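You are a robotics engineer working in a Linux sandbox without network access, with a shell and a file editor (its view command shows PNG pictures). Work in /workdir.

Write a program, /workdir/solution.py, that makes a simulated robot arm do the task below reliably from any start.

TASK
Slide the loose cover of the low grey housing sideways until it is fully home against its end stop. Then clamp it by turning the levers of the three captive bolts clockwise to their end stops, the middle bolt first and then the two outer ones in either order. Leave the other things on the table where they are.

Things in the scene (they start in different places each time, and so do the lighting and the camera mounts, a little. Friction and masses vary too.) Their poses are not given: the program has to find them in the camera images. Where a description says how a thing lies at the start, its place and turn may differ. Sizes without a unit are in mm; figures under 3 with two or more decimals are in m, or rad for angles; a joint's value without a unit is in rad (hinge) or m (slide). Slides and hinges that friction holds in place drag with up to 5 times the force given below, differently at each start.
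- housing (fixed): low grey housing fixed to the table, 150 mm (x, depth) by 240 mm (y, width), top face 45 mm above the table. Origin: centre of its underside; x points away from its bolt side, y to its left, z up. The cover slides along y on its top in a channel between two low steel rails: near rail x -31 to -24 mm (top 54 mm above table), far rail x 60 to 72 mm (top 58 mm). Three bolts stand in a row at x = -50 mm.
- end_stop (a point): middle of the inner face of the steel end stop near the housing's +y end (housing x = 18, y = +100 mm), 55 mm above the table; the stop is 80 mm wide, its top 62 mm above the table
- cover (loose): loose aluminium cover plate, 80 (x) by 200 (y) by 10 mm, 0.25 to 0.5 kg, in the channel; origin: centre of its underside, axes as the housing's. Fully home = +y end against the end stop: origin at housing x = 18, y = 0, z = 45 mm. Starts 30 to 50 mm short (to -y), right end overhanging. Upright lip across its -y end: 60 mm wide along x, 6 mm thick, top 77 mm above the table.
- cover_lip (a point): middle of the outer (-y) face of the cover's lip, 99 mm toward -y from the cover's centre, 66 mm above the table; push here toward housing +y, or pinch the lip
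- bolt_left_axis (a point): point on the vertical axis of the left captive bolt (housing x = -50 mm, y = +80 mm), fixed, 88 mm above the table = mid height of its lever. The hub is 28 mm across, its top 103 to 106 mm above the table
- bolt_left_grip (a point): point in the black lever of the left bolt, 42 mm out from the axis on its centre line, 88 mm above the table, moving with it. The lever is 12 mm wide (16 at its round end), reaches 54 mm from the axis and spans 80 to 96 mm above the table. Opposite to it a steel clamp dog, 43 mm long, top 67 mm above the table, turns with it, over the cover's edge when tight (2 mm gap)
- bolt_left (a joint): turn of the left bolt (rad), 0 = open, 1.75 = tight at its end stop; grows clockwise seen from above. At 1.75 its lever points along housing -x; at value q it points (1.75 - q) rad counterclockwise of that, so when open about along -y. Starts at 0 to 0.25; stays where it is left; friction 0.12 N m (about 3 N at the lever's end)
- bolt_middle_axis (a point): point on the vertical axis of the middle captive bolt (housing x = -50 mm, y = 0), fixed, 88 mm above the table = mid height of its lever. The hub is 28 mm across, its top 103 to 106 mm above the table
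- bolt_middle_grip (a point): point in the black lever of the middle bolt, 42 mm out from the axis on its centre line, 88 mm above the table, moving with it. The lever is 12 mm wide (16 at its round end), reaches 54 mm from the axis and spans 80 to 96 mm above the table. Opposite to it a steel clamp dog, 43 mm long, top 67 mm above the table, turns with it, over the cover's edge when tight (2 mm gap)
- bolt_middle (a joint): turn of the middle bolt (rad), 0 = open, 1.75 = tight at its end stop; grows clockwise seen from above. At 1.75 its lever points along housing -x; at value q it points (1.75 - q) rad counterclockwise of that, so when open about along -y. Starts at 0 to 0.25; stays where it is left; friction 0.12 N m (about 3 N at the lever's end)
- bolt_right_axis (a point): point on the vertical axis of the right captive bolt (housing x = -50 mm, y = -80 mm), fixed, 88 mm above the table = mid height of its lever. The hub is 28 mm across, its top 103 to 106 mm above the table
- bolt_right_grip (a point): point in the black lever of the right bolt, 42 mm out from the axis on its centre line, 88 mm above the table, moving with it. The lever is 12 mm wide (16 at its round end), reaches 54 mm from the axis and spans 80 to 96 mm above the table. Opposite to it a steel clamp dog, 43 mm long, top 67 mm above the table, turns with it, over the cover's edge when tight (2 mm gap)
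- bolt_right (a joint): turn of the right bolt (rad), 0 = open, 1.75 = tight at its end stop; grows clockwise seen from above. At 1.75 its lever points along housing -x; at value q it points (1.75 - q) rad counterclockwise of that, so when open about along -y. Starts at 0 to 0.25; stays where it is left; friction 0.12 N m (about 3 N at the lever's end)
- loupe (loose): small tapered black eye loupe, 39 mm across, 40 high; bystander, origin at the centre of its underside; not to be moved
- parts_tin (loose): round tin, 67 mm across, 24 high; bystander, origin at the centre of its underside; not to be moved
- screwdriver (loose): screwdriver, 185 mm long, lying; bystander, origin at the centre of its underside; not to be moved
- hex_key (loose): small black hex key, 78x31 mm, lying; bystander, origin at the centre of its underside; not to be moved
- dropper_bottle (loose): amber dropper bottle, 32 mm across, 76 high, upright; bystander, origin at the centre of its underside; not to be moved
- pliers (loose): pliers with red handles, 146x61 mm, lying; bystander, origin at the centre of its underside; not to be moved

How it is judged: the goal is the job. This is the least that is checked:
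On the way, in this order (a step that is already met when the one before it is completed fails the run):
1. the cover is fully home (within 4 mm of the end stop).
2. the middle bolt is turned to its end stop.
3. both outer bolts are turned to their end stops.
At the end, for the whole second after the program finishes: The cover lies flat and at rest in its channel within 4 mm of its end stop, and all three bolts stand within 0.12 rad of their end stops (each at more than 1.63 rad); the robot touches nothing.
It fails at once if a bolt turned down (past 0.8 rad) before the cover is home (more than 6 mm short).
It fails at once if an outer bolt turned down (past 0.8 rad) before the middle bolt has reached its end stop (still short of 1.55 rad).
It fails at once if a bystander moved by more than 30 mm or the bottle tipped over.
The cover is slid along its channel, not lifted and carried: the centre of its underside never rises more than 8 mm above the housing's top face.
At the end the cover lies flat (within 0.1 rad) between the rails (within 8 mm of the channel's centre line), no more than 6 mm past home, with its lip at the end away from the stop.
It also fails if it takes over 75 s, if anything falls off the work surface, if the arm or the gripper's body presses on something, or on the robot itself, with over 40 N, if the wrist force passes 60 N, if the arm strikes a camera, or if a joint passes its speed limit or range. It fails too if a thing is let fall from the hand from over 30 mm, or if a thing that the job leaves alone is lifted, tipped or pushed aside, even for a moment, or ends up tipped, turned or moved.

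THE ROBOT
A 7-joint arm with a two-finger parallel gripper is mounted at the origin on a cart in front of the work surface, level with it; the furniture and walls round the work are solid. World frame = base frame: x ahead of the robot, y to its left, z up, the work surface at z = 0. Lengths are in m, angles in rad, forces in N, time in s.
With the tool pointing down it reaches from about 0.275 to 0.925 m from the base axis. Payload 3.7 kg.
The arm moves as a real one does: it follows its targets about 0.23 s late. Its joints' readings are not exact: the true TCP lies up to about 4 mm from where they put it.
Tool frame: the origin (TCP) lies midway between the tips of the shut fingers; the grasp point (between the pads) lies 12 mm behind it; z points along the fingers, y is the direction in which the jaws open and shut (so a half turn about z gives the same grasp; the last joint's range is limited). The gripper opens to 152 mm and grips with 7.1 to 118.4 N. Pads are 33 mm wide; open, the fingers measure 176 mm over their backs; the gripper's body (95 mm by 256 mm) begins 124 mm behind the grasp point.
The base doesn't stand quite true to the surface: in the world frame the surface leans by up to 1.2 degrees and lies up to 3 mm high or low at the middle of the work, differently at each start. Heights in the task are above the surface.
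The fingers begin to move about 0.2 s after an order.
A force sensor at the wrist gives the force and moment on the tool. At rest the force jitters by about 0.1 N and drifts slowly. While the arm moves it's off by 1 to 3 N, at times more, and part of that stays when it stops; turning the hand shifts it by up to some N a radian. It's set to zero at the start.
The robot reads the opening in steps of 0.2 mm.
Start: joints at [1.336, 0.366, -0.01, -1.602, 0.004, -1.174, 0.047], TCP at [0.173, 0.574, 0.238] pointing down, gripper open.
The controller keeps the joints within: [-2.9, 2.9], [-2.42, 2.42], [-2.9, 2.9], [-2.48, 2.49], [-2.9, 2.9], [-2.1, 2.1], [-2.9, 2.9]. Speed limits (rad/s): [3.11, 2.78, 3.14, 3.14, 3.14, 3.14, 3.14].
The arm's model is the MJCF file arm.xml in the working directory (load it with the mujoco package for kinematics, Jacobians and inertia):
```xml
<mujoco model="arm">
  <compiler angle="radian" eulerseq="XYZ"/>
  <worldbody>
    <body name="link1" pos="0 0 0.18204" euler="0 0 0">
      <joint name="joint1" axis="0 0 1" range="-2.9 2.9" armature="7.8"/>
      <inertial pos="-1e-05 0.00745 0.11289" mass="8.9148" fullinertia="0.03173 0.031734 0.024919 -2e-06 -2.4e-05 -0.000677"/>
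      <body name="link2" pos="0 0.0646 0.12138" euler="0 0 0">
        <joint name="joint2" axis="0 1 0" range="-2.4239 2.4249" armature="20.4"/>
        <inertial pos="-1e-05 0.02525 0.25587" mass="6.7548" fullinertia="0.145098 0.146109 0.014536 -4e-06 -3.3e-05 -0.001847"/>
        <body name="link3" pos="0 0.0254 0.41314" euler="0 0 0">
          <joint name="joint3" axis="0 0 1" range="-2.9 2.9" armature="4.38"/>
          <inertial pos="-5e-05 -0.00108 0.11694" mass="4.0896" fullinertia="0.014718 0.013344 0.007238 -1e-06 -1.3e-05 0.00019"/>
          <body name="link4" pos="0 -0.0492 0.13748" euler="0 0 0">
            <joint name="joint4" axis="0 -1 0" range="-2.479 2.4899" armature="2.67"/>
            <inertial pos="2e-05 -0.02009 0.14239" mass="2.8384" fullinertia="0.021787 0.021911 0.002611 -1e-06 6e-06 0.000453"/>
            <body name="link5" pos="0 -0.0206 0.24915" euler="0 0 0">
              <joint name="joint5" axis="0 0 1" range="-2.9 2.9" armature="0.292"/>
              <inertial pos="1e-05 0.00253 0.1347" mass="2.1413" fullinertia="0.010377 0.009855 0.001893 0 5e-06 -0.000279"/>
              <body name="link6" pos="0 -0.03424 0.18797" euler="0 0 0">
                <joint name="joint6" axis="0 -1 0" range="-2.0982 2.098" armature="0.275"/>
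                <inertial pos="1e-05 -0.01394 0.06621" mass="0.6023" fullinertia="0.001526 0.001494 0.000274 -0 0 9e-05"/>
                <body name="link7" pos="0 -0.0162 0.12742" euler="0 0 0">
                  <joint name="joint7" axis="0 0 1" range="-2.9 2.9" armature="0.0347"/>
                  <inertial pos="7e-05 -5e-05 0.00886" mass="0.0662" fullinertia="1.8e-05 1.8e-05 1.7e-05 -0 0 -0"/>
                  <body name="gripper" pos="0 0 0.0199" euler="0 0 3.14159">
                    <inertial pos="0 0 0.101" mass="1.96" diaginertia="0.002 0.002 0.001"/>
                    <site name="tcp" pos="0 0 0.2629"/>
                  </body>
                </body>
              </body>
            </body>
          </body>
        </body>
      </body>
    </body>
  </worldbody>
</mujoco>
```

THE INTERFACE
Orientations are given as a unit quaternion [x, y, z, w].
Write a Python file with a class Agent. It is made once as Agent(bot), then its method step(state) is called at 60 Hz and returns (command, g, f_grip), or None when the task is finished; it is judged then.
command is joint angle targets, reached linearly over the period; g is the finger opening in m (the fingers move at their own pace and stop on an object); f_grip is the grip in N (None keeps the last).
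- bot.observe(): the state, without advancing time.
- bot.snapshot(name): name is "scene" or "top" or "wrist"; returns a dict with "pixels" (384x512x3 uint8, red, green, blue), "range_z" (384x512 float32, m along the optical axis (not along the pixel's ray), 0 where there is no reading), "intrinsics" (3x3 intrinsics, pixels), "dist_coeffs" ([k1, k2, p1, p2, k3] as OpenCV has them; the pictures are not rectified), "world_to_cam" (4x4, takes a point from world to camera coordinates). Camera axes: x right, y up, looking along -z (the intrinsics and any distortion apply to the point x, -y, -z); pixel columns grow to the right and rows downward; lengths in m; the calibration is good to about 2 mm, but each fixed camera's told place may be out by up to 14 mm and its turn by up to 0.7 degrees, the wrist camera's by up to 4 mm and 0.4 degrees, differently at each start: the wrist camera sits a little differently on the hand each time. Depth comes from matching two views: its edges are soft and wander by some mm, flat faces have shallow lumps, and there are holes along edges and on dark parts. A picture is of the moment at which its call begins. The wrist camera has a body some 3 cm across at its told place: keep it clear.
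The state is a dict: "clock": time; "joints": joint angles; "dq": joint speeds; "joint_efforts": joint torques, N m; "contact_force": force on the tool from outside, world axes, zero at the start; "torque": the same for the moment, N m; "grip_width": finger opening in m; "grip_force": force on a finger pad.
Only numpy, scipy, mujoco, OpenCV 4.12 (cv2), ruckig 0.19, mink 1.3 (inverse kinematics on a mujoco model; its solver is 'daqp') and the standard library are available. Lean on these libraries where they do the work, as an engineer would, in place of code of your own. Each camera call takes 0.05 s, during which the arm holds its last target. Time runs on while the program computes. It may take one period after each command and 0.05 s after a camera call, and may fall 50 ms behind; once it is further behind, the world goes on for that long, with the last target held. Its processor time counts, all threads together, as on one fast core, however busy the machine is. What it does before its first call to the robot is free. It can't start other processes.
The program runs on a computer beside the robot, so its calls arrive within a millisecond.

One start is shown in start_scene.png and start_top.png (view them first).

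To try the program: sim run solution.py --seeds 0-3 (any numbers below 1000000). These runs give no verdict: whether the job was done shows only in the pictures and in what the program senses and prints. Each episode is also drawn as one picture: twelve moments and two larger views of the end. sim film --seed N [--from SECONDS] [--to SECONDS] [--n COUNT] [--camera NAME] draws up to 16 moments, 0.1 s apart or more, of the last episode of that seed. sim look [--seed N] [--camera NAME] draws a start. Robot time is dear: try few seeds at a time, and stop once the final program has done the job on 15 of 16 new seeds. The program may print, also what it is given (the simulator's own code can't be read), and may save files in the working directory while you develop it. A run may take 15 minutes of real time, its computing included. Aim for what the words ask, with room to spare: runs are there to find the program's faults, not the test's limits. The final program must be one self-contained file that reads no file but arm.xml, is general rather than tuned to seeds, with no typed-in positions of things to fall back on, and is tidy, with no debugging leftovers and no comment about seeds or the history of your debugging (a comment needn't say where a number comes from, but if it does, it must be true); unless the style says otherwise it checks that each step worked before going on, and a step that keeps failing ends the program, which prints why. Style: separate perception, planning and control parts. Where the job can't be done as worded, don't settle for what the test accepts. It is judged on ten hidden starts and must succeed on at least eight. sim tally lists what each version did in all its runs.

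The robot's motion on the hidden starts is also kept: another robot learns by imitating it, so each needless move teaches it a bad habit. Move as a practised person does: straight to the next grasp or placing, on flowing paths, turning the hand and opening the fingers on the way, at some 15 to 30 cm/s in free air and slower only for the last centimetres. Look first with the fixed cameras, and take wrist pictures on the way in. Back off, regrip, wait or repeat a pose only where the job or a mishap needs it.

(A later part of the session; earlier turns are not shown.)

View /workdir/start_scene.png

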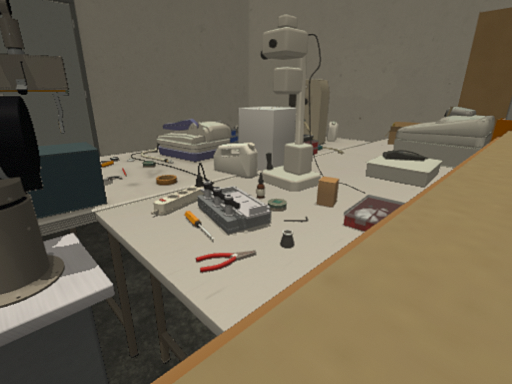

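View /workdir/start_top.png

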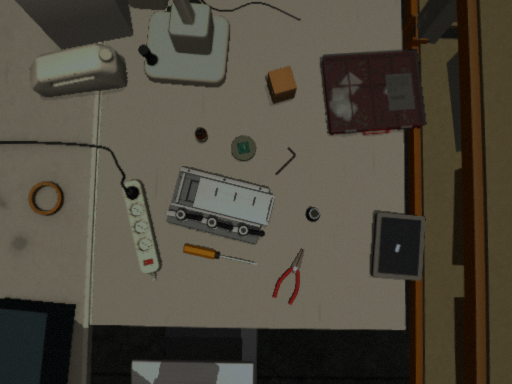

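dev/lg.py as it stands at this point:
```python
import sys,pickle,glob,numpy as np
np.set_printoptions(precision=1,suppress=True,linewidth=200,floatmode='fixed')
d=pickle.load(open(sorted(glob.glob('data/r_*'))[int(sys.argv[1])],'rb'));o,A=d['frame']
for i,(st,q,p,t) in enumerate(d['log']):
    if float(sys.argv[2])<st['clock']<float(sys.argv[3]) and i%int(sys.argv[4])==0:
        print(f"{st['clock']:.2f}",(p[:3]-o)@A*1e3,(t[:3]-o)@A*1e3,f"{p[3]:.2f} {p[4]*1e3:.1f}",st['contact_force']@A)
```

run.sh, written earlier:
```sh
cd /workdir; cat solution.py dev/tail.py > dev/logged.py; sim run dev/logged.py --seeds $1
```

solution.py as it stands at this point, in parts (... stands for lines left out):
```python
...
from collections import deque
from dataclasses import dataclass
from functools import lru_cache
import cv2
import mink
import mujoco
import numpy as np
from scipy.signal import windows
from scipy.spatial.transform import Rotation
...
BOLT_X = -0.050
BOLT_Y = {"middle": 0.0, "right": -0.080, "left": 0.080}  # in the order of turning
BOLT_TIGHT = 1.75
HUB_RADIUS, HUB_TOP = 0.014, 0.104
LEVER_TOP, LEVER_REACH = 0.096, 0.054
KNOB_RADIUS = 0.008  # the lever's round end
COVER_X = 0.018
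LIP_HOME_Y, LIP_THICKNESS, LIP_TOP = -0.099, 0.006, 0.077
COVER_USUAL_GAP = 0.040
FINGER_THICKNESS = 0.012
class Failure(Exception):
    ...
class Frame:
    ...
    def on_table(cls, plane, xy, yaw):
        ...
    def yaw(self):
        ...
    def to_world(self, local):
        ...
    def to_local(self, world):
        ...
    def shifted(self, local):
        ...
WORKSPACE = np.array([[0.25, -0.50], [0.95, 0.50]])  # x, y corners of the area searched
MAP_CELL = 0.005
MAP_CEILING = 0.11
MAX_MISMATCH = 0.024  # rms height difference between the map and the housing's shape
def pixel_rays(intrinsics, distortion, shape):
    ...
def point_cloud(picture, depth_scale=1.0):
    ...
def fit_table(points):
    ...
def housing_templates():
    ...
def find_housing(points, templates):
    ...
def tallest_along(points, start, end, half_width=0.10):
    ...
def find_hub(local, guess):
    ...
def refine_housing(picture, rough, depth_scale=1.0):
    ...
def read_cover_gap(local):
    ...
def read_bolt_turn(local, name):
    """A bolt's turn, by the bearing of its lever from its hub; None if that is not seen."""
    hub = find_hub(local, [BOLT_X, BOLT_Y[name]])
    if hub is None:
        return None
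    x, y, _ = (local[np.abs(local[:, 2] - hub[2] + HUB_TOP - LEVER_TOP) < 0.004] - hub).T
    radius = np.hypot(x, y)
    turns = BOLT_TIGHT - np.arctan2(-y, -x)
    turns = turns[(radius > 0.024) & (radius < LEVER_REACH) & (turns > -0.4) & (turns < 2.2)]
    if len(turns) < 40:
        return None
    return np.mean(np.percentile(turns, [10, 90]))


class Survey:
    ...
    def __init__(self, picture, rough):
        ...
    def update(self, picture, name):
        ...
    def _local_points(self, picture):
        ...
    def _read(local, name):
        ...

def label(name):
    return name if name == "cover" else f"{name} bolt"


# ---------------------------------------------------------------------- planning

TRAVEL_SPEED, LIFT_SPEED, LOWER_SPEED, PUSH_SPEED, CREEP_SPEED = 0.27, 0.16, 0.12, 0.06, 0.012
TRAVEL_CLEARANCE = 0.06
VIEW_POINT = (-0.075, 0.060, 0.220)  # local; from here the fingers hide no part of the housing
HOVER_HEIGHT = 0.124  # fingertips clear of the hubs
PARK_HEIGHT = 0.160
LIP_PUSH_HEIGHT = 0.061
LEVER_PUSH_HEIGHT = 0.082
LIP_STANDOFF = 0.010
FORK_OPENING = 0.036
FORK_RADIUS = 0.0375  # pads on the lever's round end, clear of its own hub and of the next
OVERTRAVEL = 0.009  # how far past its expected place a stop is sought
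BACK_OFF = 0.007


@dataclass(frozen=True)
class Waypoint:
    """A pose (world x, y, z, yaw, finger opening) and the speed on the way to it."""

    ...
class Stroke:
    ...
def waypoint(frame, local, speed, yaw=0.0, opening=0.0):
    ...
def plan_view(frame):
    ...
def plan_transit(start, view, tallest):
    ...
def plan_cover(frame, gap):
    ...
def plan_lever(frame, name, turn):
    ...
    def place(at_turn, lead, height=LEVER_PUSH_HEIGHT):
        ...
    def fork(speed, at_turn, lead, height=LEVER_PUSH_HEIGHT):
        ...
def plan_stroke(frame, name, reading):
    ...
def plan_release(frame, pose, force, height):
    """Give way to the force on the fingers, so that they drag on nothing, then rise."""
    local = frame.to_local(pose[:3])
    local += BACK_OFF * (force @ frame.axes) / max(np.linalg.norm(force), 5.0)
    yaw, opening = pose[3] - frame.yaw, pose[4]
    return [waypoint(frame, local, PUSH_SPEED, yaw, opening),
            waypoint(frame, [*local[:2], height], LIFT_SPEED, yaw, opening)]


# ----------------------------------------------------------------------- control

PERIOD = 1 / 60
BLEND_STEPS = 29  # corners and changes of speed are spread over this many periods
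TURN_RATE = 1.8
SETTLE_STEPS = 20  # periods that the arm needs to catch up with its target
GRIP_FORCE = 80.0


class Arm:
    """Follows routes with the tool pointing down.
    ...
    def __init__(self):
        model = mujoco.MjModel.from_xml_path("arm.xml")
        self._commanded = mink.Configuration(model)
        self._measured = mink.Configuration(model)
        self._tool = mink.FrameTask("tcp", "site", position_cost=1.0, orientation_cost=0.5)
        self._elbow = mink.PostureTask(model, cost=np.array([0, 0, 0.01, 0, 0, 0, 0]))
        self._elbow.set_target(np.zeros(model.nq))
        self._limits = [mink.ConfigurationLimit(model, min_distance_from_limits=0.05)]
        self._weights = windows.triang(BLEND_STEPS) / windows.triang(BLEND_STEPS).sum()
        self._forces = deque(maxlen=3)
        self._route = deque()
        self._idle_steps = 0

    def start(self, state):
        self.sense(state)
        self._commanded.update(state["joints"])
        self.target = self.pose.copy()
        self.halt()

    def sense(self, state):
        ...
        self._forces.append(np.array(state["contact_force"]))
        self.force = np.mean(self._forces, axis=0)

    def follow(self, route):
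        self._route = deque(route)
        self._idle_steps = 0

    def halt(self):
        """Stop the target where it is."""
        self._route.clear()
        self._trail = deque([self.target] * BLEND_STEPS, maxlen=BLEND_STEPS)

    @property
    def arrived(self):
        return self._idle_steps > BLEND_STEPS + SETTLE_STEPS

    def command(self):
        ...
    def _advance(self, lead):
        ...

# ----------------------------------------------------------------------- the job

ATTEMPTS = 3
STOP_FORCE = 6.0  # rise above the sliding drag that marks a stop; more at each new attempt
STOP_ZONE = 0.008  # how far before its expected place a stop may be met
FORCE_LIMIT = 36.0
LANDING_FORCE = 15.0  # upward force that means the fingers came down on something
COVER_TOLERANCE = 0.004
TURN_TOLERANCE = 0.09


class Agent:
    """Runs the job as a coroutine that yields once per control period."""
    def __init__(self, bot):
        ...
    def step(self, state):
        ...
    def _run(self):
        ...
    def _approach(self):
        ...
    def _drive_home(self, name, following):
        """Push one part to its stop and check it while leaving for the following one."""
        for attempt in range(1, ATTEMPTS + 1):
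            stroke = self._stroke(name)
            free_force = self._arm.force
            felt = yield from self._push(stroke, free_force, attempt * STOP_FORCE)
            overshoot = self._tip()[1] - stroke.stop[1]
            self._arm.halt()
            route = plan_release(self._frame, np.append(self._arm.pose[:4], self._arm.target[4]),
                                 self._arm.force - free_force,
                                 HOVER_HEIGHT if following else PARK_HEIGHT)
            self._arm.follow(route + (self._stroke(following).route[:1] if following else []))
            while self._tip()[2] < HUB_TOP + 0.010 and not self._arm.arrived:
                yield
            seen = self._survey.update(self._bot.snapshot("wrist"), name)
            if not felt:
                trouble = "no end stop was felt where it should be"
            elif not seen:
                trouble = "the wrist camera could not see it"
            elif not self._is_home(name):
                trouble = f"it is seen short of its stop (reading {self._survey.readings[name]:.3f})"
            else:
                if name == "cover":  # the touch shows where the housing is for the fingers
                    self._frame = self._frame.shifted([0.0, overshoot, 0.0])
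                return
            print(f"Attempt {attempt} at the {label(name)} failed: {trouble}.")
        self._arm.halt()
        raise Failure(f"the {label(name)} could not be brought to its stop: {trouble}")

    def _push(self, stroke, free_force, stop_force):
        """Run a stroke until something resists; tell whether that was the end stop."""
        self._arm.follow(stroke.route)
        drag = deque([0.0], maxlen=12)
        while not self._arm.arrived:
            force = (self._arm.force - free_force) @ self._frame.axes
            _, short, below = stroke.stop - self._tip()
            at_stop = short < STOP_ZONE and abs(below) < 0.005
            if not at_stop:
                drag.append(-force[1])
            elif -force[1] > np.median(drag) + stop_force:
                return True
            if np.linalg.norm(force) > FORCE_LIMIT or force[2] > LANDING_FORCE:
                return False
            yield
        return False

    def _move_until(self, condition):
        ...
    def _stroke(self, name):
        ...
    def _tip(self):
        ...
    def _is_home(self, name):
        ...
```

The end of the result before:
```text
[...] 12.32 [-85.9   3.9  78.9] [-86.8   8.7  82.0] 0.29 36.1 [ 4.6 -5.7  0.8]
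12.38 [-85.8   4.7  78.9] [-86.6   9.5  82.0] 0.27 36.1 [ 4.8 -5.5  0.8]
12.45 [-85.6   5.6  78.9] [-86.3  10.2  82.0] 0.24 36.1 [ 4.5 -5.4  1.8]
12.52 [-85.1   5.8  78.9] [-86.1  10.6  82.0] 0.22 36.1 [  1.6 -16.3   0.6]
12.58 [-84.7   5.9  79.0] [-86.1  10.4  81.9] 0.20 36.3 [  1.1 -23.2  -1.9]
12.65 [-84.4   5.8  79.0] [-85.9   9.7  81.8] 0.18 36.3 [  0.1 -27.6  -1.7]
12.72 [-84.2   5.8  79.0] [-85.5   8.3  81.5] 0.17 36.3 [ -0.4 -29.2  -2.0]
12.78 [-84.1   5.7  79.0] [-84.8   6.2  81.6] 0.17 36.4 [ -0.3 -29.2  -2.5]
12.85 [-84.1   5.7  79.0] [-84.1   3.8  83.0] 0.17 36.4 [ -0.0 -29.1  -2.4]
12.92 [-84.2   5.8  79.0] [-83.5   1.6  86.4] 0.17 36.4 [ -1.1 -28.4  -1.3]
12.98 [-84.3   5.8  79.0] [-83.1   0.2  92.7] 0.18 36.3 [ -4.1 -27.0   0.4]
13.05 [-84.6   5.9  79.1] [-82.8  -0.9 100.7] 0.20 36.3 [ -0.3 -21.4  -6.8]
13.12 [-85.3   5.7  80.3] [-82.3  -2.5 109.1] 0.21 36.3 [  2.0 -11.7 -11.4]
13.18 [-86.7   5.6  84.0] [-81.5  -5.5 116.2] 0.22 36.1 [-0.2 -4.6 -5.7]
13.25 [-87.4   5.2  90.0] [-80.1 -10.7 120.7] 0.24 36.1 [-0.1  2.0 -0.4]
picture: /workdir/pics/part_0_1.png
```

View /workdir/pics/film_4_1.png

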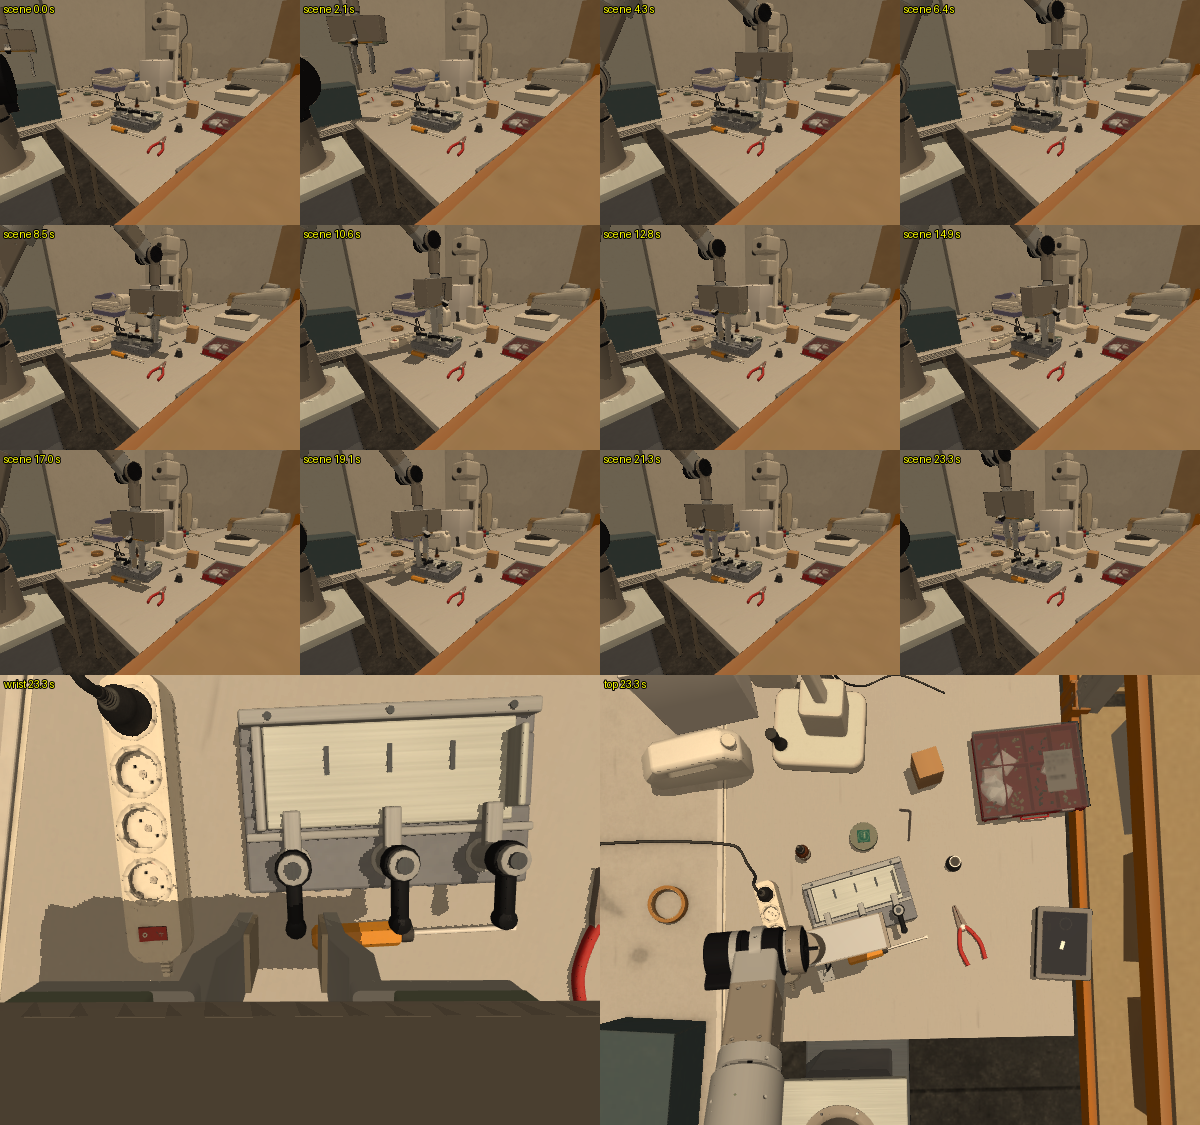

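```bash
cd /workdir; python - <<'E'
s=open('solution.py').read()
def R(a,b):
    global s
    assert s.count(a)==1,a
    s=s.replace(a,b)
R("LIP_PUSH_HEIGHT = 0.061","LIP_PUSH_HEIGHT = 0.067")
R("LEVER_PUSH_HEIGHT = 0.082","LEVER_PUSH_HEIGHT = 0.084")
R("TRAVEL_SPEED, LIFT_SPEED, LOWER_SPEED, PUSH_SPEED, CREEP_SPEED = 0.27, 0.16, 0.12, 0.06, 0.012\n",
"TRAVEL_SPEED, LIFT_SPEED, LOWER_SPEED = 0.27, 0.16, 0.12\nPUSH_SPEED, CREEP_SPEED, BACK_OFF_SPEED = 0.06, 0.011, 0.05\n")
R("BACK_OFF = 0.007","BACK_OFF = 0.013  # the joints' friction swallows most of this")
R("waypoint(frame, local, PUSH_SPEED, yaw, opening)","waypoint(frame, local, BACK_OFF_SPEED, yaw, opening)")
R("""    return np.mean(np.percentile(turns, [10, 90]))""","""    turns = turns[np.abs(turns - np.percentile(turns, 50, method="nearest")) < 0.35]
    return np.mean(np.percentile(turns, [10, 90]))""")
R("TURN_RATE = 1.8","TURN_RATE = 2.0")
R('''        self.target = self.pose.copy()
        self.halt()
''','''        self.target = self.pose.copy()
        self._trail.extend([self.target] * BLEND_STEPS)
''')
R('''        self._route = deque()
        self._idle''','''        self._trail = deque(maxlen=BLEND_STEPS)
        self._route = deque()
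        self._idle''')
R('''    def halt(self):
        """Stop the target where it is."""
        self._route.clear()
        self._trail = deque([self.target] * BLEND_STEPS, maxlen=BLEND_STEPS)
''','''    def turn_back(self, route):
        """Set off along a new route at once, with no blending from the motion so far."""
        self.follow(route)
        ahead = [self.target]
        for _ in range(BLEND_STEPS // 2):
            ahead.append(self._advance(ahead[-1]))
        self._trail.extend([2 * self.target - pose for pose in ahead[:0:-1]] + ahead)
''')
R('''            self._arm.halt()
            route = plan''','''            route = plan''')
R("self._arm.follow(route + (self","self._arm.turn_back(route + (self")
R("        self._arm.halt()\n        raise","        raise")
R("""            if np.linalg.norm(force) > FORCE_LIMIT or force[2] > LANDING_FORCE:
""","""            landed = force[2] > LANDING_FORCE + np.linalg.norm(force[:2])
            if landed or np.linalg.norm(force) > FORCE_LIMIT:
""")
R("LANDING_FORCE = 15.0  # upward force that means the fingers came down on something","LANDING_FORCE = 10.0  # upward force, beyond any friction, from coming down on something")
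R("abs(below) < 0.005","abs(below) < 0.010")
open('solution.py','w').write(s)
E
cat > dev/an.py <<'E'
import sys,pickle,glob,numpy as np
g=np.array([(x,y) for x in np.linspace(-.0165,.0165,12) for y in np.linspace(0,.012,5)])
for f in sorted(glob.glob('data/r_*'))[-int(sys.argv[1]):]:
    d=pickle.load(open(f,'rb'));o,A=d['frame'];yaw=np.arctan2(A[1,0],A[0,0]);b=[];lip=[]
    t=np.array([l[0]['clock'] for l in d['log']]);F=np.array([l[0]['contact_force'] for l in d['log']])@A
    P_=np.array([l[2] for l in d['log']])
    for p in P_:
        l=(p[:3]-o)@A;a=p[3]-yaw;R=np.array([[np.cos(a),-np.sin(a)],[np.sin(a),np.cos(a)]])
        P=np.vstack([g+[0,p[4]/2],-(g+[0,p[4]/2])])@R.T+l[:2]
        b.append(min(np.hypot(max(0,l[2]-.106),max(0,np.linalg.norm(P-[-.05,y],axis=1).min()-.014)) for y in(-.08,0,.08)))
        e=np.maximum(abs(P-[.018,-.096])-[.03,.003],0);lip.append(np.hypot(max(0,l[2]-.077),np.linalg.norm(e,axis=1).min()) if p[4]>.005 and l[2]<.2 else 1)
    print(f"hub clr {min(b)*1e3:.1f}@{t[np.argmin(b)]:.1f} lip clr {min(lip)*1e3:.1f} Fz {F[:,2].min():.1f}@{t[F[:,2].argmin()]:.1f} {F[:,2].max():.1f}@{t[F[:,2].argmax()]:.1f} gaps",np.diff(t)[np.diff(t)>.02].round(2))
E
bash dev/run.sh 2-4; python dev/an.py 3;python dev/lg.py -1 4.3 7.2 3
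```

```text
seed 2: ran (20.56 s, 0.17 s of it while the program computed)
  peaks (forces smoothed over 0.04 s; joint_speed as a share of its limit): {'wrist_N': 33.02, 'joint_speed': 0.71}
  printed:
    survey [ 0.547  -0.0871 -0.0031] -0.257 scale 1.0069 {'cover': 0.0346, 'middle': 0.1749, 'right': 0.124, 'left': 0.0633}
       push t=6.09 True tip-stop mm [-0.1  0.9 -0.4] F [ 0.2 -6.8 -0.9]
       seen cover -0.0001
       push t=9.78 True tip-stop mm [-0.3 -1.1 -2.5] F [ 6.3 -7.2 -1.8]
       seen middle 1.7444
       push t=13.69 True tip-stop mm [ 3.2 -1.9 -1.9] F [  9.8 -17.3  -0.8]
       seen right 1.7436
       push t=17.68 True tip-stop mm [-2.2 -0.8 -2.7] F [  5.1 -10.6  -8.5]
       seen left 1.7403
    Done: the cover is home and all three bolts are at their stops.
seed 3: ran (20.71 s, 0.19 s of it while the program computed)
  peaks (forces smoothed over 0.04 s; joint_speed as a share of its limit): {'wrist_N': 29.8, 'joint_speed': 0.69}
  printed:
    survey [ 0.5994 -0.0869 -0.0036] 0.038 scale 1.0134 {'cover': 0.0406, 'middle': 0.0087, 'right': 0.1098, 'left': 0.2008}
       push t=6.19 True tip-stop mm [ 0.5 -0.4  0.1] F [ 0.1 -6.3 -1. ]
       seen cover -0.0001
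       push t=10.06 True tip-stop mm [ 0.4 -1.3 -3.1] F [  2.1 -11.8  -2.6]
       seen middle 1.7328
       push t=14.11 True tip-stop mm [ 1.9 -2.4 -2.4] F [  1.3 -18.3   3. ]
       seen right 1.7337
       push t=17.89 True tip-stop mm [ 0.3 -1.  -3. ] F [  6.3 -13.7   1.5]
       seen left 1.7447
    Done: the cover is home and all three bolts are at their stops.
seed 4: ran (20.84 s, 0.19 s of it while the program computed)
  peaks (forces smoothed over 0.04 s; joint_speed as a share of its limit): {'wrist_N': 28.47, 'joint_speed': 0.7}
  printed:
    survey [ 0.6314 -0.0393 -0.0042] -0.257 scale 1.008 {'cover': 0.0421, 'middle': 0.1428, 'right': 0.2366, 'left': 0.2136}
       push t=6.03 True tip-stop mm [-0.1 -1.  -0. ] F [-0.9 -9.6  0.3]
       seen cover 0.0005
       push t=9.94 True tip-stop mm [-2.8 -0.6 -2.9] F [  4.2 -10.5  -6.7]
       seen middle 1.7469
       push t=14.06 True tip-stop mm [-0.5 -1.5 -2.7] F [ 12.2 -16.3  -3.2]
       seen right 1.744
       push t=17.96 True tip-stop mm [-2.  -0.4 -1.5] F [ 1.4 -7.  -8. ]
       seen left 1.7558
    Done: the cover is home and all three bolts are at their stops.
seed 2 drawn, picture: /workdir/pics/film_7_2.png
seed 3 drawn, picture: /workdir/pics/film_7_3.png
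seed 4 drawn, picture: /workdir/pics/film_7_4.png
3 run
hub clr 3.6@8.3 lip clr 15.5 Fz -3.8@10.2 10.8@12.5 gaps [0.26 0.07 0.07 0.07 0.07 0.07]
hub clr 6.2@8.6 lip clr 19.7 Fz -16.8@10.1 13.3@18.2 gaps [0.26 0.07 0.07 0.07 0.07 0.07]
hub clr 6.5@16.9 lip clr 14.9 Fz -18.4@17.8 15.2@18.0 gaps [0.24 0.07 0.07 0.07 0.07 0.07]
4.33 [  12.0 -149.6  117.3] [  18.0 -155.4   85.4] -0.26 0.5 [ 0.2 -1.3 -0.7]
4.38 [  14.6 -152.0  110.7] [  18.0 -155.1   80.2] -0.26 0.5 [-1.5 -1.5 -0.3]
4.42 [  17.4 -153.6  104.7] [  18.0 -154.3   75.6] -0.26 0.5 [-1.5 -1.3 -0.6]
4.47 [  20.5 -154.6   99.2] [  18.0 -153.1   72.0] -0.26 0.5 [-0.6 -0.4  1.1]
4.53 [  22.2 -154.9   93.6] [  18.0 -151.4   69.6] -0.26 0.5 [-0.2 -1.0  1.0]
4.58 [  22.0 -155.0   87.8] [  18.0 -149.1   68.1] -0.26 0.5 [ 0.0 -0.1  0.0]
4.62 [  20.9 -154.9   82.4] [  18.0 -146.5   67.3] -0.26 0.5 [-0.4 -1.2 -0.1]
4.67 [  19.7 -154.8   77.9] [  18.0 -143.6   67.0] -0.26 0.5 [-0.4 -0.5 -0.0]
4.72 [  18.8 -154.4   74.4] [  18.0 -140.6   67.0] -0.26 0.5 [-0.1 -1.5 -0.5]
4.78 [  18.3 -153.1   71.9] [  18.0 -137.6   67.0] -0.26 0.5 [ 0.4 -1.1 -1.1]
4.83 [  18.1 -150.9   70.2] [  18.0 -134.6   67.0] -0.26 0.5 [-0.5 -0.4 -0.7]
4.88 [  18.1 -148.1   69.2] [  18.0 -131.6   67.0] -0.26 0.5 [ 0.2 -1.1 -0.1]
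4.92 [  18.2 -145.1   68.7] [  18.0 -128.7   67.0] -0.26 0.5 [-0.9 -1.7  0.1]
4.97 [  18.3 -142.0   68.2] [  18.0 -125.9   67.0] -0.26 0.5 [-0.9 -2.2  0.1]
5.03 [  18.3 -138.5   67.8] [  18.0 -123.3   67.0] -0.26 0.5 [-0.4 -1.6  0.1]
5.08 [  18.3 -135.1   67.3] [  18.0 -121.1   67.0] -0.26 0.5 [-0.1 -1.3  0.3]
5.12 [  18.2 -131.8   67.0] [  18.0 -119.3   67.0] -0.26 0.5 [-0.1 -2.0  0.4]
5.17 [  18.0 -128.6   66.6] [  18.0 -117.9   67.0] -0.26 0.5 [-0.4 -1.6  0.5]
5.22 [  17.9 -125.8   66.3] [  18.0 -116.9   67.0] -0.26 0.5 [-0.3 -1.3  0.4]
5.28 [  17.8 -123.3   66.0] [  18.0 -116.2   67.0] -0.26 0.5 [-0.2 -1.0  0.9]
5.33 [  17.7 -121.2   65.8] [  18.0 -115.6   67.0] -0.26 0.5 [-0.1 -1.0  0.7]
5.38 [  17.6 -119.6   65.7] [  18.0 -115.0   67.0] -0.26 0.5 [-1.0 -0.7  0.6]
5.42 [  17.5 -118.3   65.5] [  18.0 -114.5   67.0] -0.26 0.5 [-0.8 -0.8  1.0]
5.47 [  17.5 -117.2   65.4] [  18.0 -113.9   67.0] -0.26 0.5 [-0.3 -1.5  0.8]
5.53 [  17.4 -116.4   65.3] [  18.0 -113.4   67.0] -0.26 0.5 [-1.1 -1.5  0.8]
5.58 [  17.4 -115.7   65.3] [  18.0 -112.8   67.0] -0.26 0.5 [-0.9 -1.2  1.1]
5.62 [  17.3 -115.1   65.2] [  18.0 -112.3   67.0] -0.26 0.5 [-0.5 -1.5  1.0]
5.67 [  17.3 -114.5   65.1] [  18.0 -111.7   67.0] -0.26 0.5 [-0.2 -1.6  0.9]
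5.72 [  17.3 -114.0   65.1] [  18.0 -111.2   67.0] -0.26 0.5 [-0.0 -1.7  1.3]
5.78 [  17.2 -113.4   65.0] [  18.0 -110.6   67.0] -0.26 0.5 [-0.2 -1.9  1.3]
5.83 [  17.2 -112.9   65.0] [  18.0 -110.1   67.0] -0.26 0.5 [-0.3 -1.7  1.3]
5.88 [  17.2 -112.3   64.9] [  18.0 -109.5   67.0] -0.26 0.5 [-0.2 -2.0  0.9]
5.92 [  17.2 -111.7   65.2] [  18.0 -109.0   67.0] -0.26 0.5 [-0.9 -1.6 -0.3]
5.97 [  17.3 -111.2   65.6] [  18.0 -108.4   67.0] -0.26 0.5 [-0.8 -1.0 -0.5]
6.03 [  17.5 -110.6   66.0] [  18.0 -107.9   67.0] -0.26 0.5 [-0.5 -1.0 -0.3]
6.08 [  17.7 -110.2   66.4] [  18.0 -107.3   67.0] -0.26 0.5 [ 0.2 -5.6 -0.8]
6.12 [  18.1 -110.0   66.7] [  18.0 -108.8   66.8] -0.26 0.5 [  0.9 -10.7  -0.4]
6.17 [  18.4 -109.9   66.9] [  18.1 -111.2   66.5] -0.26 0.5 [ -0.6 -14.7  -0.2]
6.22 [  18.4 -109.9   67.0] [  18.1 -113.7   66.2] -0.26 0.5 [ -0.7 -15.5  -0.2]
6.28 [  18.4 -109.9   67.0] [  18.1 -116.0   66.4] -0.26 0.5 [ -0.6 -15.7  -0.3]
6.33 [  18.4 -109.9   67.0] [  18.2 -118.1   67.4] -0.26 0.5 [ -0.5 -15.8  -0.2]
6.38 [  18.4 -109.9   67.0] [  18.2 -119.9   69.5] -0.26 0.5 [ -0.5 -15.4  -0.3]
6.42 [  18.4 -110.0   67.0] [  18.2 -121.2   73.0] -0.25 0.5 [ 0.1 -7.8 -1.3]
6.47 [  18.3 -110.4   67.0] [  18.3 -122.1   78.0] -0.25 0.5 [-0.5  0.3  0.0]
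6.53 [  18.3 -111.5   67.1] [  18.3 -122.6   84.3] -0.25 0.5 [-0.5 -0.3 -1.3]
6.58 [  17.7 -113.1   68.1] [  18.2 -122.8   91.4] -0.25 0.5 [ 1.1 -0.3 -1.8]
6.62 [  15.3 -114.9   70.1] [  18.1 -122.7   98.8] -0.25 0.5 [-2.0 -1.2 -2.0]
6.67 [  14.0 -116.6   74.0] [  17.6 -122.1  105.9] -0.25 0.5 [-1.6 -1.0 -2.4]
6.72 [  14.4 -118.2   79.7] [  16.6 -120.8  112.0] -0.25 0.5 [-0.2  0.6 -1.6]
6.78 [  15.5 -119.4   86.4] [  14.9 -118.7  116.9] -0.25 0.5 [ 0.1 -0.1 -0.9]
6.83 [  16.4 -120.2   93.5] [  12.4 -115.6  120.3] -0.24 0.5 [ 1.2 -0.4  0.6]
6.88 [  16.7 -120.3  100.4] [   9.2 -111.6  122.4] -0.23 0.5 [ 0.9 -1.1  2.2]
6.92 [  16.3 -120.2  106.6] [   5.5 -106.9  123.5] -0.21 0.5 [ 0.8 -1.0  2.2]
6.97 [  14.9 -120.1  111.8] [   1.4 -101.8  123.9] -0.17 1.0 [-1.2 -1.1 -0.5]
7.08 [  14.4 -117.4  121.0] [ -2.9 -96.4 124.0] -0.07 3.0 [ 1.1 -1.4  0.7]
7.12 [  13.9 -114.4  124.3] [ -7.2 -90.9 124.0] -0.01 4.8 [ 2.0 -0.2  1.4]
7.17 [  11.8 -111.3  126.3] [-11.6 -85.5 124.0] 0.05 6.7 [ 0.9 -0.6  0.7]
```

```bash
cd /workdir; python dev/lg.py -1 15.7 18.9 4; echo; python dev/lg.py -3 7.6 9.0 4; echo; python dev/lg.py -2 9.7 10.8 3; python - <<'E'
import pickle,glob,numpy as np
np.set_printoptions(precision=1,suppress=True,linewidth=200,floatmode='fixed')
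d=pickle.load(open(sorted(glob.glob('data/r_*'))[-1],'rb'));L=d['log']
for i in range(14,len(L),4):
    if 16.4<L[i][0]['clock']<18.3: print(f"{L[i][0]['clock']:.2f}",(L[i-14][1]-L[i][0]['joints'])*1e3,(L[i-14][1]-L[i-15][1])*60e3)
E
```

```text
15.76 [-41.3  39.1 105.7] [-52.7  43.3  84.8] 1.39 35.9 [1.4 1.5 1.3]
15.82 [-42.4  40.2  99.5] [-56.3  43.5  84.1] 1.40 35.9 [0.9 0.5 0.5]
15.89 [-46.1  40.9  93.8] [-60.1  44.1  84.0] 1.40 35.9 [ 0.9  0.3 -0.2]
15.96 [-50.1  41.5  89.7] [-63.8  45.3  84.0] 1.38 35.9 [ 1.4  0.3 -0.1]
16.02 [-53.2  42.3  87.2] [-67.4  46.8  84.0] 1.35 36.1 [ 6.1 -1.8  6.8]
16.09 [-54.6  43.6  85.3] [-70.8  48.8  84.0] 1.29 36.1 [ 6.9 -1.0  7.3]
16.16 [-58.1  44.5  83.3] [-74.0  51.1  84.0] 1.22 36.1 [ 6.4 -2.3  5.4]
16.23 [-62.1  45.7  81.9] [-77.0  53.8  84.0] 1.13 36.1 [ 6.9 -3.0  6.2]
16.29 [-65.9  47.3  81.5] [-79.6  56.7  84.0] 1.04 36.1 [ 6.9 -2.9  6.5]
16.36 [-69.3  49.3  81.4] [-82.0  59.9  84.0] 0.94 36.1 [ 6.9 -4.3  7.5]
16.43 [-72.5  51.7  81.5] [-84.0  63.3  84.0] 0.85 36.1 [ 5.9 -4.0  5.7]
16.49 [-75.4  54.4  81.4] [-85.6  66.8  84.0] 0.74 36.1 [ 6.1 -5.4  5.1]
16.56 [-78.0  57.3  81.4] [-86.9  70.6  84.0] 0.64 36.1 [ 5.4 -5.3  5.5]
16.62 [-80.2  60.5  81.4] [-87.7  74.4  84.0] 0.54 36.1 [ 4.8 -3.6  4.9]
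16.69 [-82.1  64.0  81.4] [-88.2  78.2  84.0] 0.44 36.1 [ 4.1 -4.1  4.5]
16.76 [-83.6  67.6  81.4] [-88.4  81.6  84.0] 0.33 36.1 [ 4.1 -5.5  5.8]
16.82 [-84.7  71.2  81.4] [-88.4  84.5  84.0] 0.23 36.1 [ 4.4 -4.9  6.2]
16.89 [-85.6  74.8  81.3] [-88.3  86.5  84.0] 0.14 36.1 [ 5.8 -4.7  3.2]
16.96 [-86.5  78.0  81.3] [-88.1  87.9  84.0] 0.05 36.1 [ 6.4 -3.2  0.2]
17.02 [-87.4  80.7  81.2] [-87.9  88.8  84.0] -0.02 36.1 [ 6.4 -4.1  0.2]
17.09 [-88.0  82.8  81.2] [-87.8  89.6  84.0] -0.08 36.1 [ 4.8 -3.7  0.3]
17.16 [-88.5  84.4  81.2] [-87.6  90.3  84.0] -0.13 36.1 [ 3.5 -5.2  0.7]
17.23 [-88.9  85.6  81.2] [-87.4  91.0  84.0] -0.17 36.1 [ 4.2 -4.5 -0.1]
17.29 [-89.2  86.6  81.2] [-87.2  91.7  84.0] -0.20 36.1 [ 4.3 -4.8  0.2]
17.36 [-89.4  87.3  81.2] [-87.0  92.4  84.0] -0.22 36.1 [ 3.6 -4.5  0.2]
17.43 [-89.6  88.0  81.1] [-86.8  93.1  84.0] -0.24 36.1 [ 3.8 -5.0 -0.5]
17.49 [-89.8  88.6  81.1] [-86.6  93.8  84.0] -0.27 36.1 [ 4.1 -5.8 -0.3]
17.56 [-90.0  89.1  81.1] [-86.3  94.5  84.0] -0.29 36.1 [ 3.9 -5.2  0.3]
17.62 [-90.0  89.7  81.2] [-86.0  95.2  84.0] -0.31 36.1 [ 3.0 -6.1 -1.2]
17.69 [-89.7  90.2  81.3] [-85.8  95.0  83.5] -0.32 36.1 [  5.5 -14.1  -9.0]
17.76 [-89.4  90.3  81.5] [-85.7  92.3  81.6] -0.34 36.3 [  8.9 -20.7 -16.0]
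17.82 [-89.2  90.4  81.5] [-85.5  89.5  79.8] -0.36 36.3 [ 10.4 -22.2 -17.0]
17.89 [-89.2  90.3  81.4] [-85.4  86.9  78.4] -0.36 36.3 [ 11.7 -22.6 -11.4]
17.96 [-89.3  90.3  81.0] [-85.3  84.5  78.5] -0.36 36.3 [ 10.6 -21.4   6.8]
18.02 [-89.7  90.0  80.5] [-85.2  82.7  80.7] -0.36 36.3 [  2.5 -11.6   8.4]
18.09 [-89.3  89.5  80.1] [-85.1  81.5  86.1] -0.35 36.1 [-1.0 -0.3 -0.2]
18.16 [-88.3  88.5  80.1] [-85.1  80.9  94.0] -0.34 36.1 [ 0.5 -0.2  0.2]
18.23 [-87.8  86.7  80.1] [-85.1  80.7 103.7] -0.33 35.9 [-0.1 -0.4  0.1]
18.29 [-89.2  84.3  81.3] [-85.1  80.7 114.3] -0.33 35.9 [-0.3 -0.2 -1.9]
18.36 [-90.2  82.3  86.7] [-85.1  80.7 124.9] -0.33 35.9 [-0.9 -1.0 -1.5]
18.43 [-89.0  81.6  95.8] [-85.1  80.7 135.2] -0.33 35.9 [-0.5 -0.4  0.1]
18.49 [-87.4  81.5 106.5] [-85.1  80.7 144.4] -0.33 35.9 [ 0.3  0.3 -0.9]
18.61 [-86.3  81.4 124.5] [-85.1  80.7 151.7] -0.32 35.9 [-0.7 -1.0  0.2]
18.68 [-86.0  81.4 133.3] [-85.1  80.7 156.5] -0.32 35.9 [-0.1 -0.8  1.0]
18.74 [-85.8  81.4 140.5] [-85.1  80.7 158.9] -0.32 35.9 [-0.0  0.9  0.3]
18.81 [-85.7  81.3 146.5] [-85.1  80.7 159.9] -0.32 35.9 [-0.1 -0.2  0.8]
18.88 [-85.5  81.2 151.4] [-85.1  80.7 160.0] -0.32 35.9 [-0.4 -0.5 -0.2]

7.61 [-10.7 -86.8 128.3] [-29.7 -56.7 123.9] 0.91 17.3 [-0.8 -0.2  0.1]
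7.67 [-15.2 -80.2 128.4] [-34.1 -50.5 123.4] 1.04 20.0 [-0.6 -1.7 -0.1]
7.74 [-19.8 -73.6 128.4] [-38.0 -45.2 121.8] 1.17 22.9 [-0.5 -0.9 -0.1]
7.81 [-24.3 -67.1 128.3] [-40.9 -41.2 118.7] 1.30 25.6 [-1.0 -2.7  0.5]
7.88 [-28.5 -60.9 127.8] [-42.6 -38.8 113.5] 1.42 28.3 [-0.7 -1.2  1.2]
7.94 [-32.1 -55.5 126.4] [-43.4 -37.7 106.9] 1.53 30.8 [-1.0  0.8  0.8]
8.01 [-34.9 -51.2 123.8] [-43.9 -37.4  99.9] 1.61 32.9 [-0.4  0.1  0.8]
8.07 [-36.9 -48.1 120.1] [-44.7 -37.5  93.5] 1.67 34.5 [-0.1  0.0 -0.4]
8.14 [-37.7 -46.2 116.8] [-46.3 -37.8  88.7] 1.71 35.3 [-0.7  0.1 -0.5]
8.21 [-37.9 -45.2 113.3] [-48.8 -38.0  85.8] 1.74 35.8 [-1.3 -0.2 -0.2]
8.28 [-38.9 -44.4 107.8] [-52.1 -38.2  84.4] 1.75 35.9 [-0.4  0.7  0.9]
8.34 [-41.8 -43.2 100.8] [-55.8 -38.0  84.0] 1.75 35.9 [ 0.0 -0.8 -0.1]
8.41 [-45.8 -41.8  94.5] [-59.6 -37.4  84.0] 1.75 35.9 [-0.2 -1.0 -1.0]
8.47 [-49.8 -40.7  90.1] [-63.4 -36.3  84.0] 1.72 35.9 [-0.1 -0.1 -0.8]
8.54 [-53.6 -39.9  87.3] [-67.0 -34.7  84.0] 1.68 35.9 [ 0.9 -0.2  0.8]
8.61 [-56.1 -39.3  84.8] [-70.4 -32.8  84.0] 1.61 36.1 [ 4.2 -0.7  3.1]
8.68 [-59.9 -38.5  82.5] [-73.7 -30.5  84.0] 1.54 36.1 [ 4.0 -1.5  3.6]
8.74 [-63.8 -37.2  81.4] [-76.6 -27.9  84.0] 1.45 36.1 [ 3.3 -1.9  2.1]
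8.81 [-67.3 -35.5  81.1] [-79.3 -25.0  84.0] 1.35 36.1 [ 3.2 -4.4  2.5]
8.88 [-70.6 -33.5  81.1] [-81.7 -21.9  84.0] 1.26 36.1 [ 2.3 -6.1  0.5]
8.94 [-73.9 -31.2  81.1] [-83.7 -18.5  84.0] 1.15 36.1 [ 3.3 -6.3 -0.4]

9.74 [-90.3   6.8  80.9] [-86.3  12.5  84.0] -0.28 36.1 [ 4.3 -3.6  0.3]
9.79 [-90.4   7.2  80.9] [-86.1  13.0  84.0] -0.30 36.1 [ 4.5 -3.6  0.2]
9.84 [-90.5   7.6  80.9] [-85.9  13.5  84.0] -0.31 36.1 [ 4.1 -3.1  0.4]
9.89 [-90.6   8.1  80.9] [-85.7  14.1  84.0] -0.33 36.1 [ 2.7 -4.1 -0.1]
9.94 [-90.4   8.4  81.1] [-85.5  14.5  84.0] -0.34 36.1 [ 4.3 -9.3 -5.8]
9.99 [-90.2   8.5  81.2] [-85.6  12.4  82.8] -0.36 36.1 [  6.8 -14.6 -10.3]
10.04 [-89.9   8.5  81.3] [-85.7  10.2  81.5] -0.37 36.3 [  7.7 -17.8 -15.6]
10.09 [-89.8   8.5  81.3] [-85.8   8.0  80.3] -0.38 36.3 [  9.7 -18.9 -15.6]
10.14 [-89.8   8.5  81.3] [-85.9   5.9  79.2] -0.38 36.3 [ 11.3 -19.2 -16.2]
10.19 [-89.8   8.5  81.3] [-85.9   3.9  78.6] -0.38 36.3 [ 11.3 -19.4 -16.3]
10.24 [-89.7   8.5  81.1] [-86.0   2.1  78.9] -0.38 36.3 [  7.4 -19.3  -7.9]
10.29 [-89.8   8.3  80.9] [-86.1   0.6  80.4] -0.38 36.3 [  2.0 -12.4   3.7]
10.34 [-89.7   8.0  80.8] [-86.1  -0.5  83.6] -0.37 36.1 [-2.1 -2.0  2.8]
10.39 [-88.7   7.6  80.8] [-86.2  -1.3  88.5] -0.37 36.1 [0.6 1.7 0.0]
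10.44 [-88.1   6.6  80.8] [-86.1  -1.8  94.6] -0.36 36.1 [-0.2  1.8  0.3]
10.49 [-87.8   5.2  80.8] [-86.0  -2.4 101.3] -0.35 35.9 [-0.2  1.2  0.1]
10.54 [-87.9   3.6  80.9] [-85.7  -3.5 107.8] -0.35 35.9 [ 1.6  2.0 -1.4]
10.59 [-90.0   1.4  82.3] [-85.1  -5.5 113.6] -0.35 35.9 [-1.1  0.8 -3.0]
10.64 [-91.2  -0.4  86.3] [-84.2  -8.7 118.1] -0.34 35.9 [-1.1  0.6 -1.9]
10.69 [-90.4  -1.7  92.3] [-82.9 -13.3 121.1] -0.33 35.9 [-0.7  0.6 -0.7]
10.74 [-88.7  -3.1  99.0] [-81.2 -19.0 122.8] -0.31 35.9 [ 0.2  0.2 -0.3]
10.79 [-87.2  -5.0 105.0] [-79.3 -25.5 123.7] -0.28 35.9 [0.7 1.6 0.3]
16.46 [ 3.6 -9.2 -0.2 -6.7 -0.3  0.4  6.0] [ 106.0  -44.8    0.0  -73.6   -0.0   28.8 1652.7]
16.52 [ 3.8 -9.2 -0.2 -6.7 -0.3  0.5  7.8] [ 112.5  -37.2    0.0  -60.6   -0.0   23.4 1659.2]
16.59 [ 3.9 -9.3 -0.2 -6.6 -0.3  0.6  8.9] [ 117.5  -29.1    0.0  -46.9   -0.0   17.7 1664.2]
16.66 [ 4.1 -9.3 -0.2 -6.5 -0.3  0.7  9.6] [ 121.1  -20.7    0.0  -32.5   -0.0   11.9 1667.8]
16.73 [ 4.3 -9.2 -0.2 -6.4 -0.2  0.7 10.2] [ 123.1  -11.9    0.0  -17.8   -0.0    5.9 1669.7]
16.79 [ 4.4 -9.2 -0.2 -6.3 -0.2  0.7 11.5] [ 123.4   -3.0    0.0   -2.9   -0.0   -0.1 1670.1]
16.86 [ 4.8 -9.0 -0.3 -5.8 -0.2  0.4 16.0] [ 121.3    5.7    0.0   11.7   -0.0   -5.9 1656.9]
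16.93 [ 5.3 -8.3 -0.3 -4.6 -0.3 -0.2 23.5] [ 112.3   12.4    0.0   22.6   -0.0  -10.3 1558.4]
16.99 [ 5.7 -7.3 -0.2 -2.8 -0.3 -0.9 32.2] [  96.2   16.0    0.0   28.5   -0.0  -12.5 1363.1]
17.06 [ 6.0 -6.2 -0.2 -0.8 -0.3 -1.8 38.8] [  73.9   16.1    0.0   28.2   -0.0  -12.1 1071.7]
17.12 [ 5.8 -5.3 -0.2  0.9 -0.3 -2.4 38.5] [ 49.7  13.1   0.0  22.8  -0.0  -9.7 738.5]
17.19 [ 5.4 -4.6 -0.2  2.2 -0.3 -3.0 32.7] [ 32.6  10.1   0.0  17.5  -0.0  -7.4 496.5]
17.26 [ 4.8 -4.0 -0.2  3.2 -0.2 -3.4 24.2] [ 22.4   7.9   0.0  13.7  -0.0  -5.8 351.3]
17.32 [ 4.3 -3.5 -0.2  4.0 -0.3 -3.7 16.2] [ 19.0   7.3   0.0  12.5  -0.0  -5.3 302.5]
17.39 [ 4.1 -3.0 -0.2  4.9 -0.3 -4.1 11.1] [ 18.7   7.5  -0.0  13.0   0.0  -5.4 302.2]
17.46 [ 4.0 -2.5 -0.2  5.8 -0.2 -4.4  8.3] [ 18.3   7.9  -0.0  13.5   0.0  -5.7 301.9]
17.52 [ 3.9 -1.9 -0.2  6.7 -0.3 -4.8  6.6] [ 18.0   8.1  -0.0  14.0   0.0  -5.9 301.6]
17.59 [ 3.8 -1.4 -0.2  7.7 -0.3 -5.2  5.7] [ 17.8   8.4  -0.0  14.4   0.0  -6.0 301.3]
17.66 [ 3.9 -0.9 -0.2  8.0 -0.2 -5.5  5.2] [ 17.5   8.6  -0.0  14.7   0.0  -6.2 301.1]
17.73 [ 4.5 -0.3  0.0  8.6  0.1 -6.0  5.4] [ 17.2   8.8  -0.0  15.1   0.0  -6.3 300.8]
17.79 [ 5.5  0.2  0.1  9.2  0.2 -6.5  7.2] [ 16.9   9.1  -0.0  15.6   0.0  -6.5 300.4]
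17.86 [ 6.6  0.8  0.1 10.2  0.3 -7.0 17.8] [ 16.5   9.4  -0.0  16.1   0.0  -6.7 300.0]
17.93 [ 6.1  1.0  0.1 10.0  0.3 -6.0 27.3] [ -79.7   29.3    0.0  -49.4   -0.0   78.7 -252.0]
17.99 [ 0.9  2.1  0.1  6.6  0.3 -0.6 13.1] [ -79.9   29.9    0.0  -48.7   -0.0   78.6 -252.3]
18.06 [-3.1  3.3 -0.3  3.7 -0.3  4.7  5.4] [ -79.7   28.8    0.0  -46.8   -0.0   75.7 -251.0]
18.12 [-6.0  4.1 -0.3  1.0 -0.5  6.5  0.5] [ -74.9   11.0   -0.0  -34.2    0.0   45.2 -234.9]
18.19 [-7.3  3.4 -0.3 -0.3 -0.5  6.8 -2.8] [ -64.5  -27.2   -0.0   -8.8    0.0  -18.4 -200.9]
18.26 [-7.1 -0.5 -0.3  0.6 -0.5  3.3 -5.1] [ -48.5  -85.2   -0.0   29.9    0.0 -115.1 -149.1]
```

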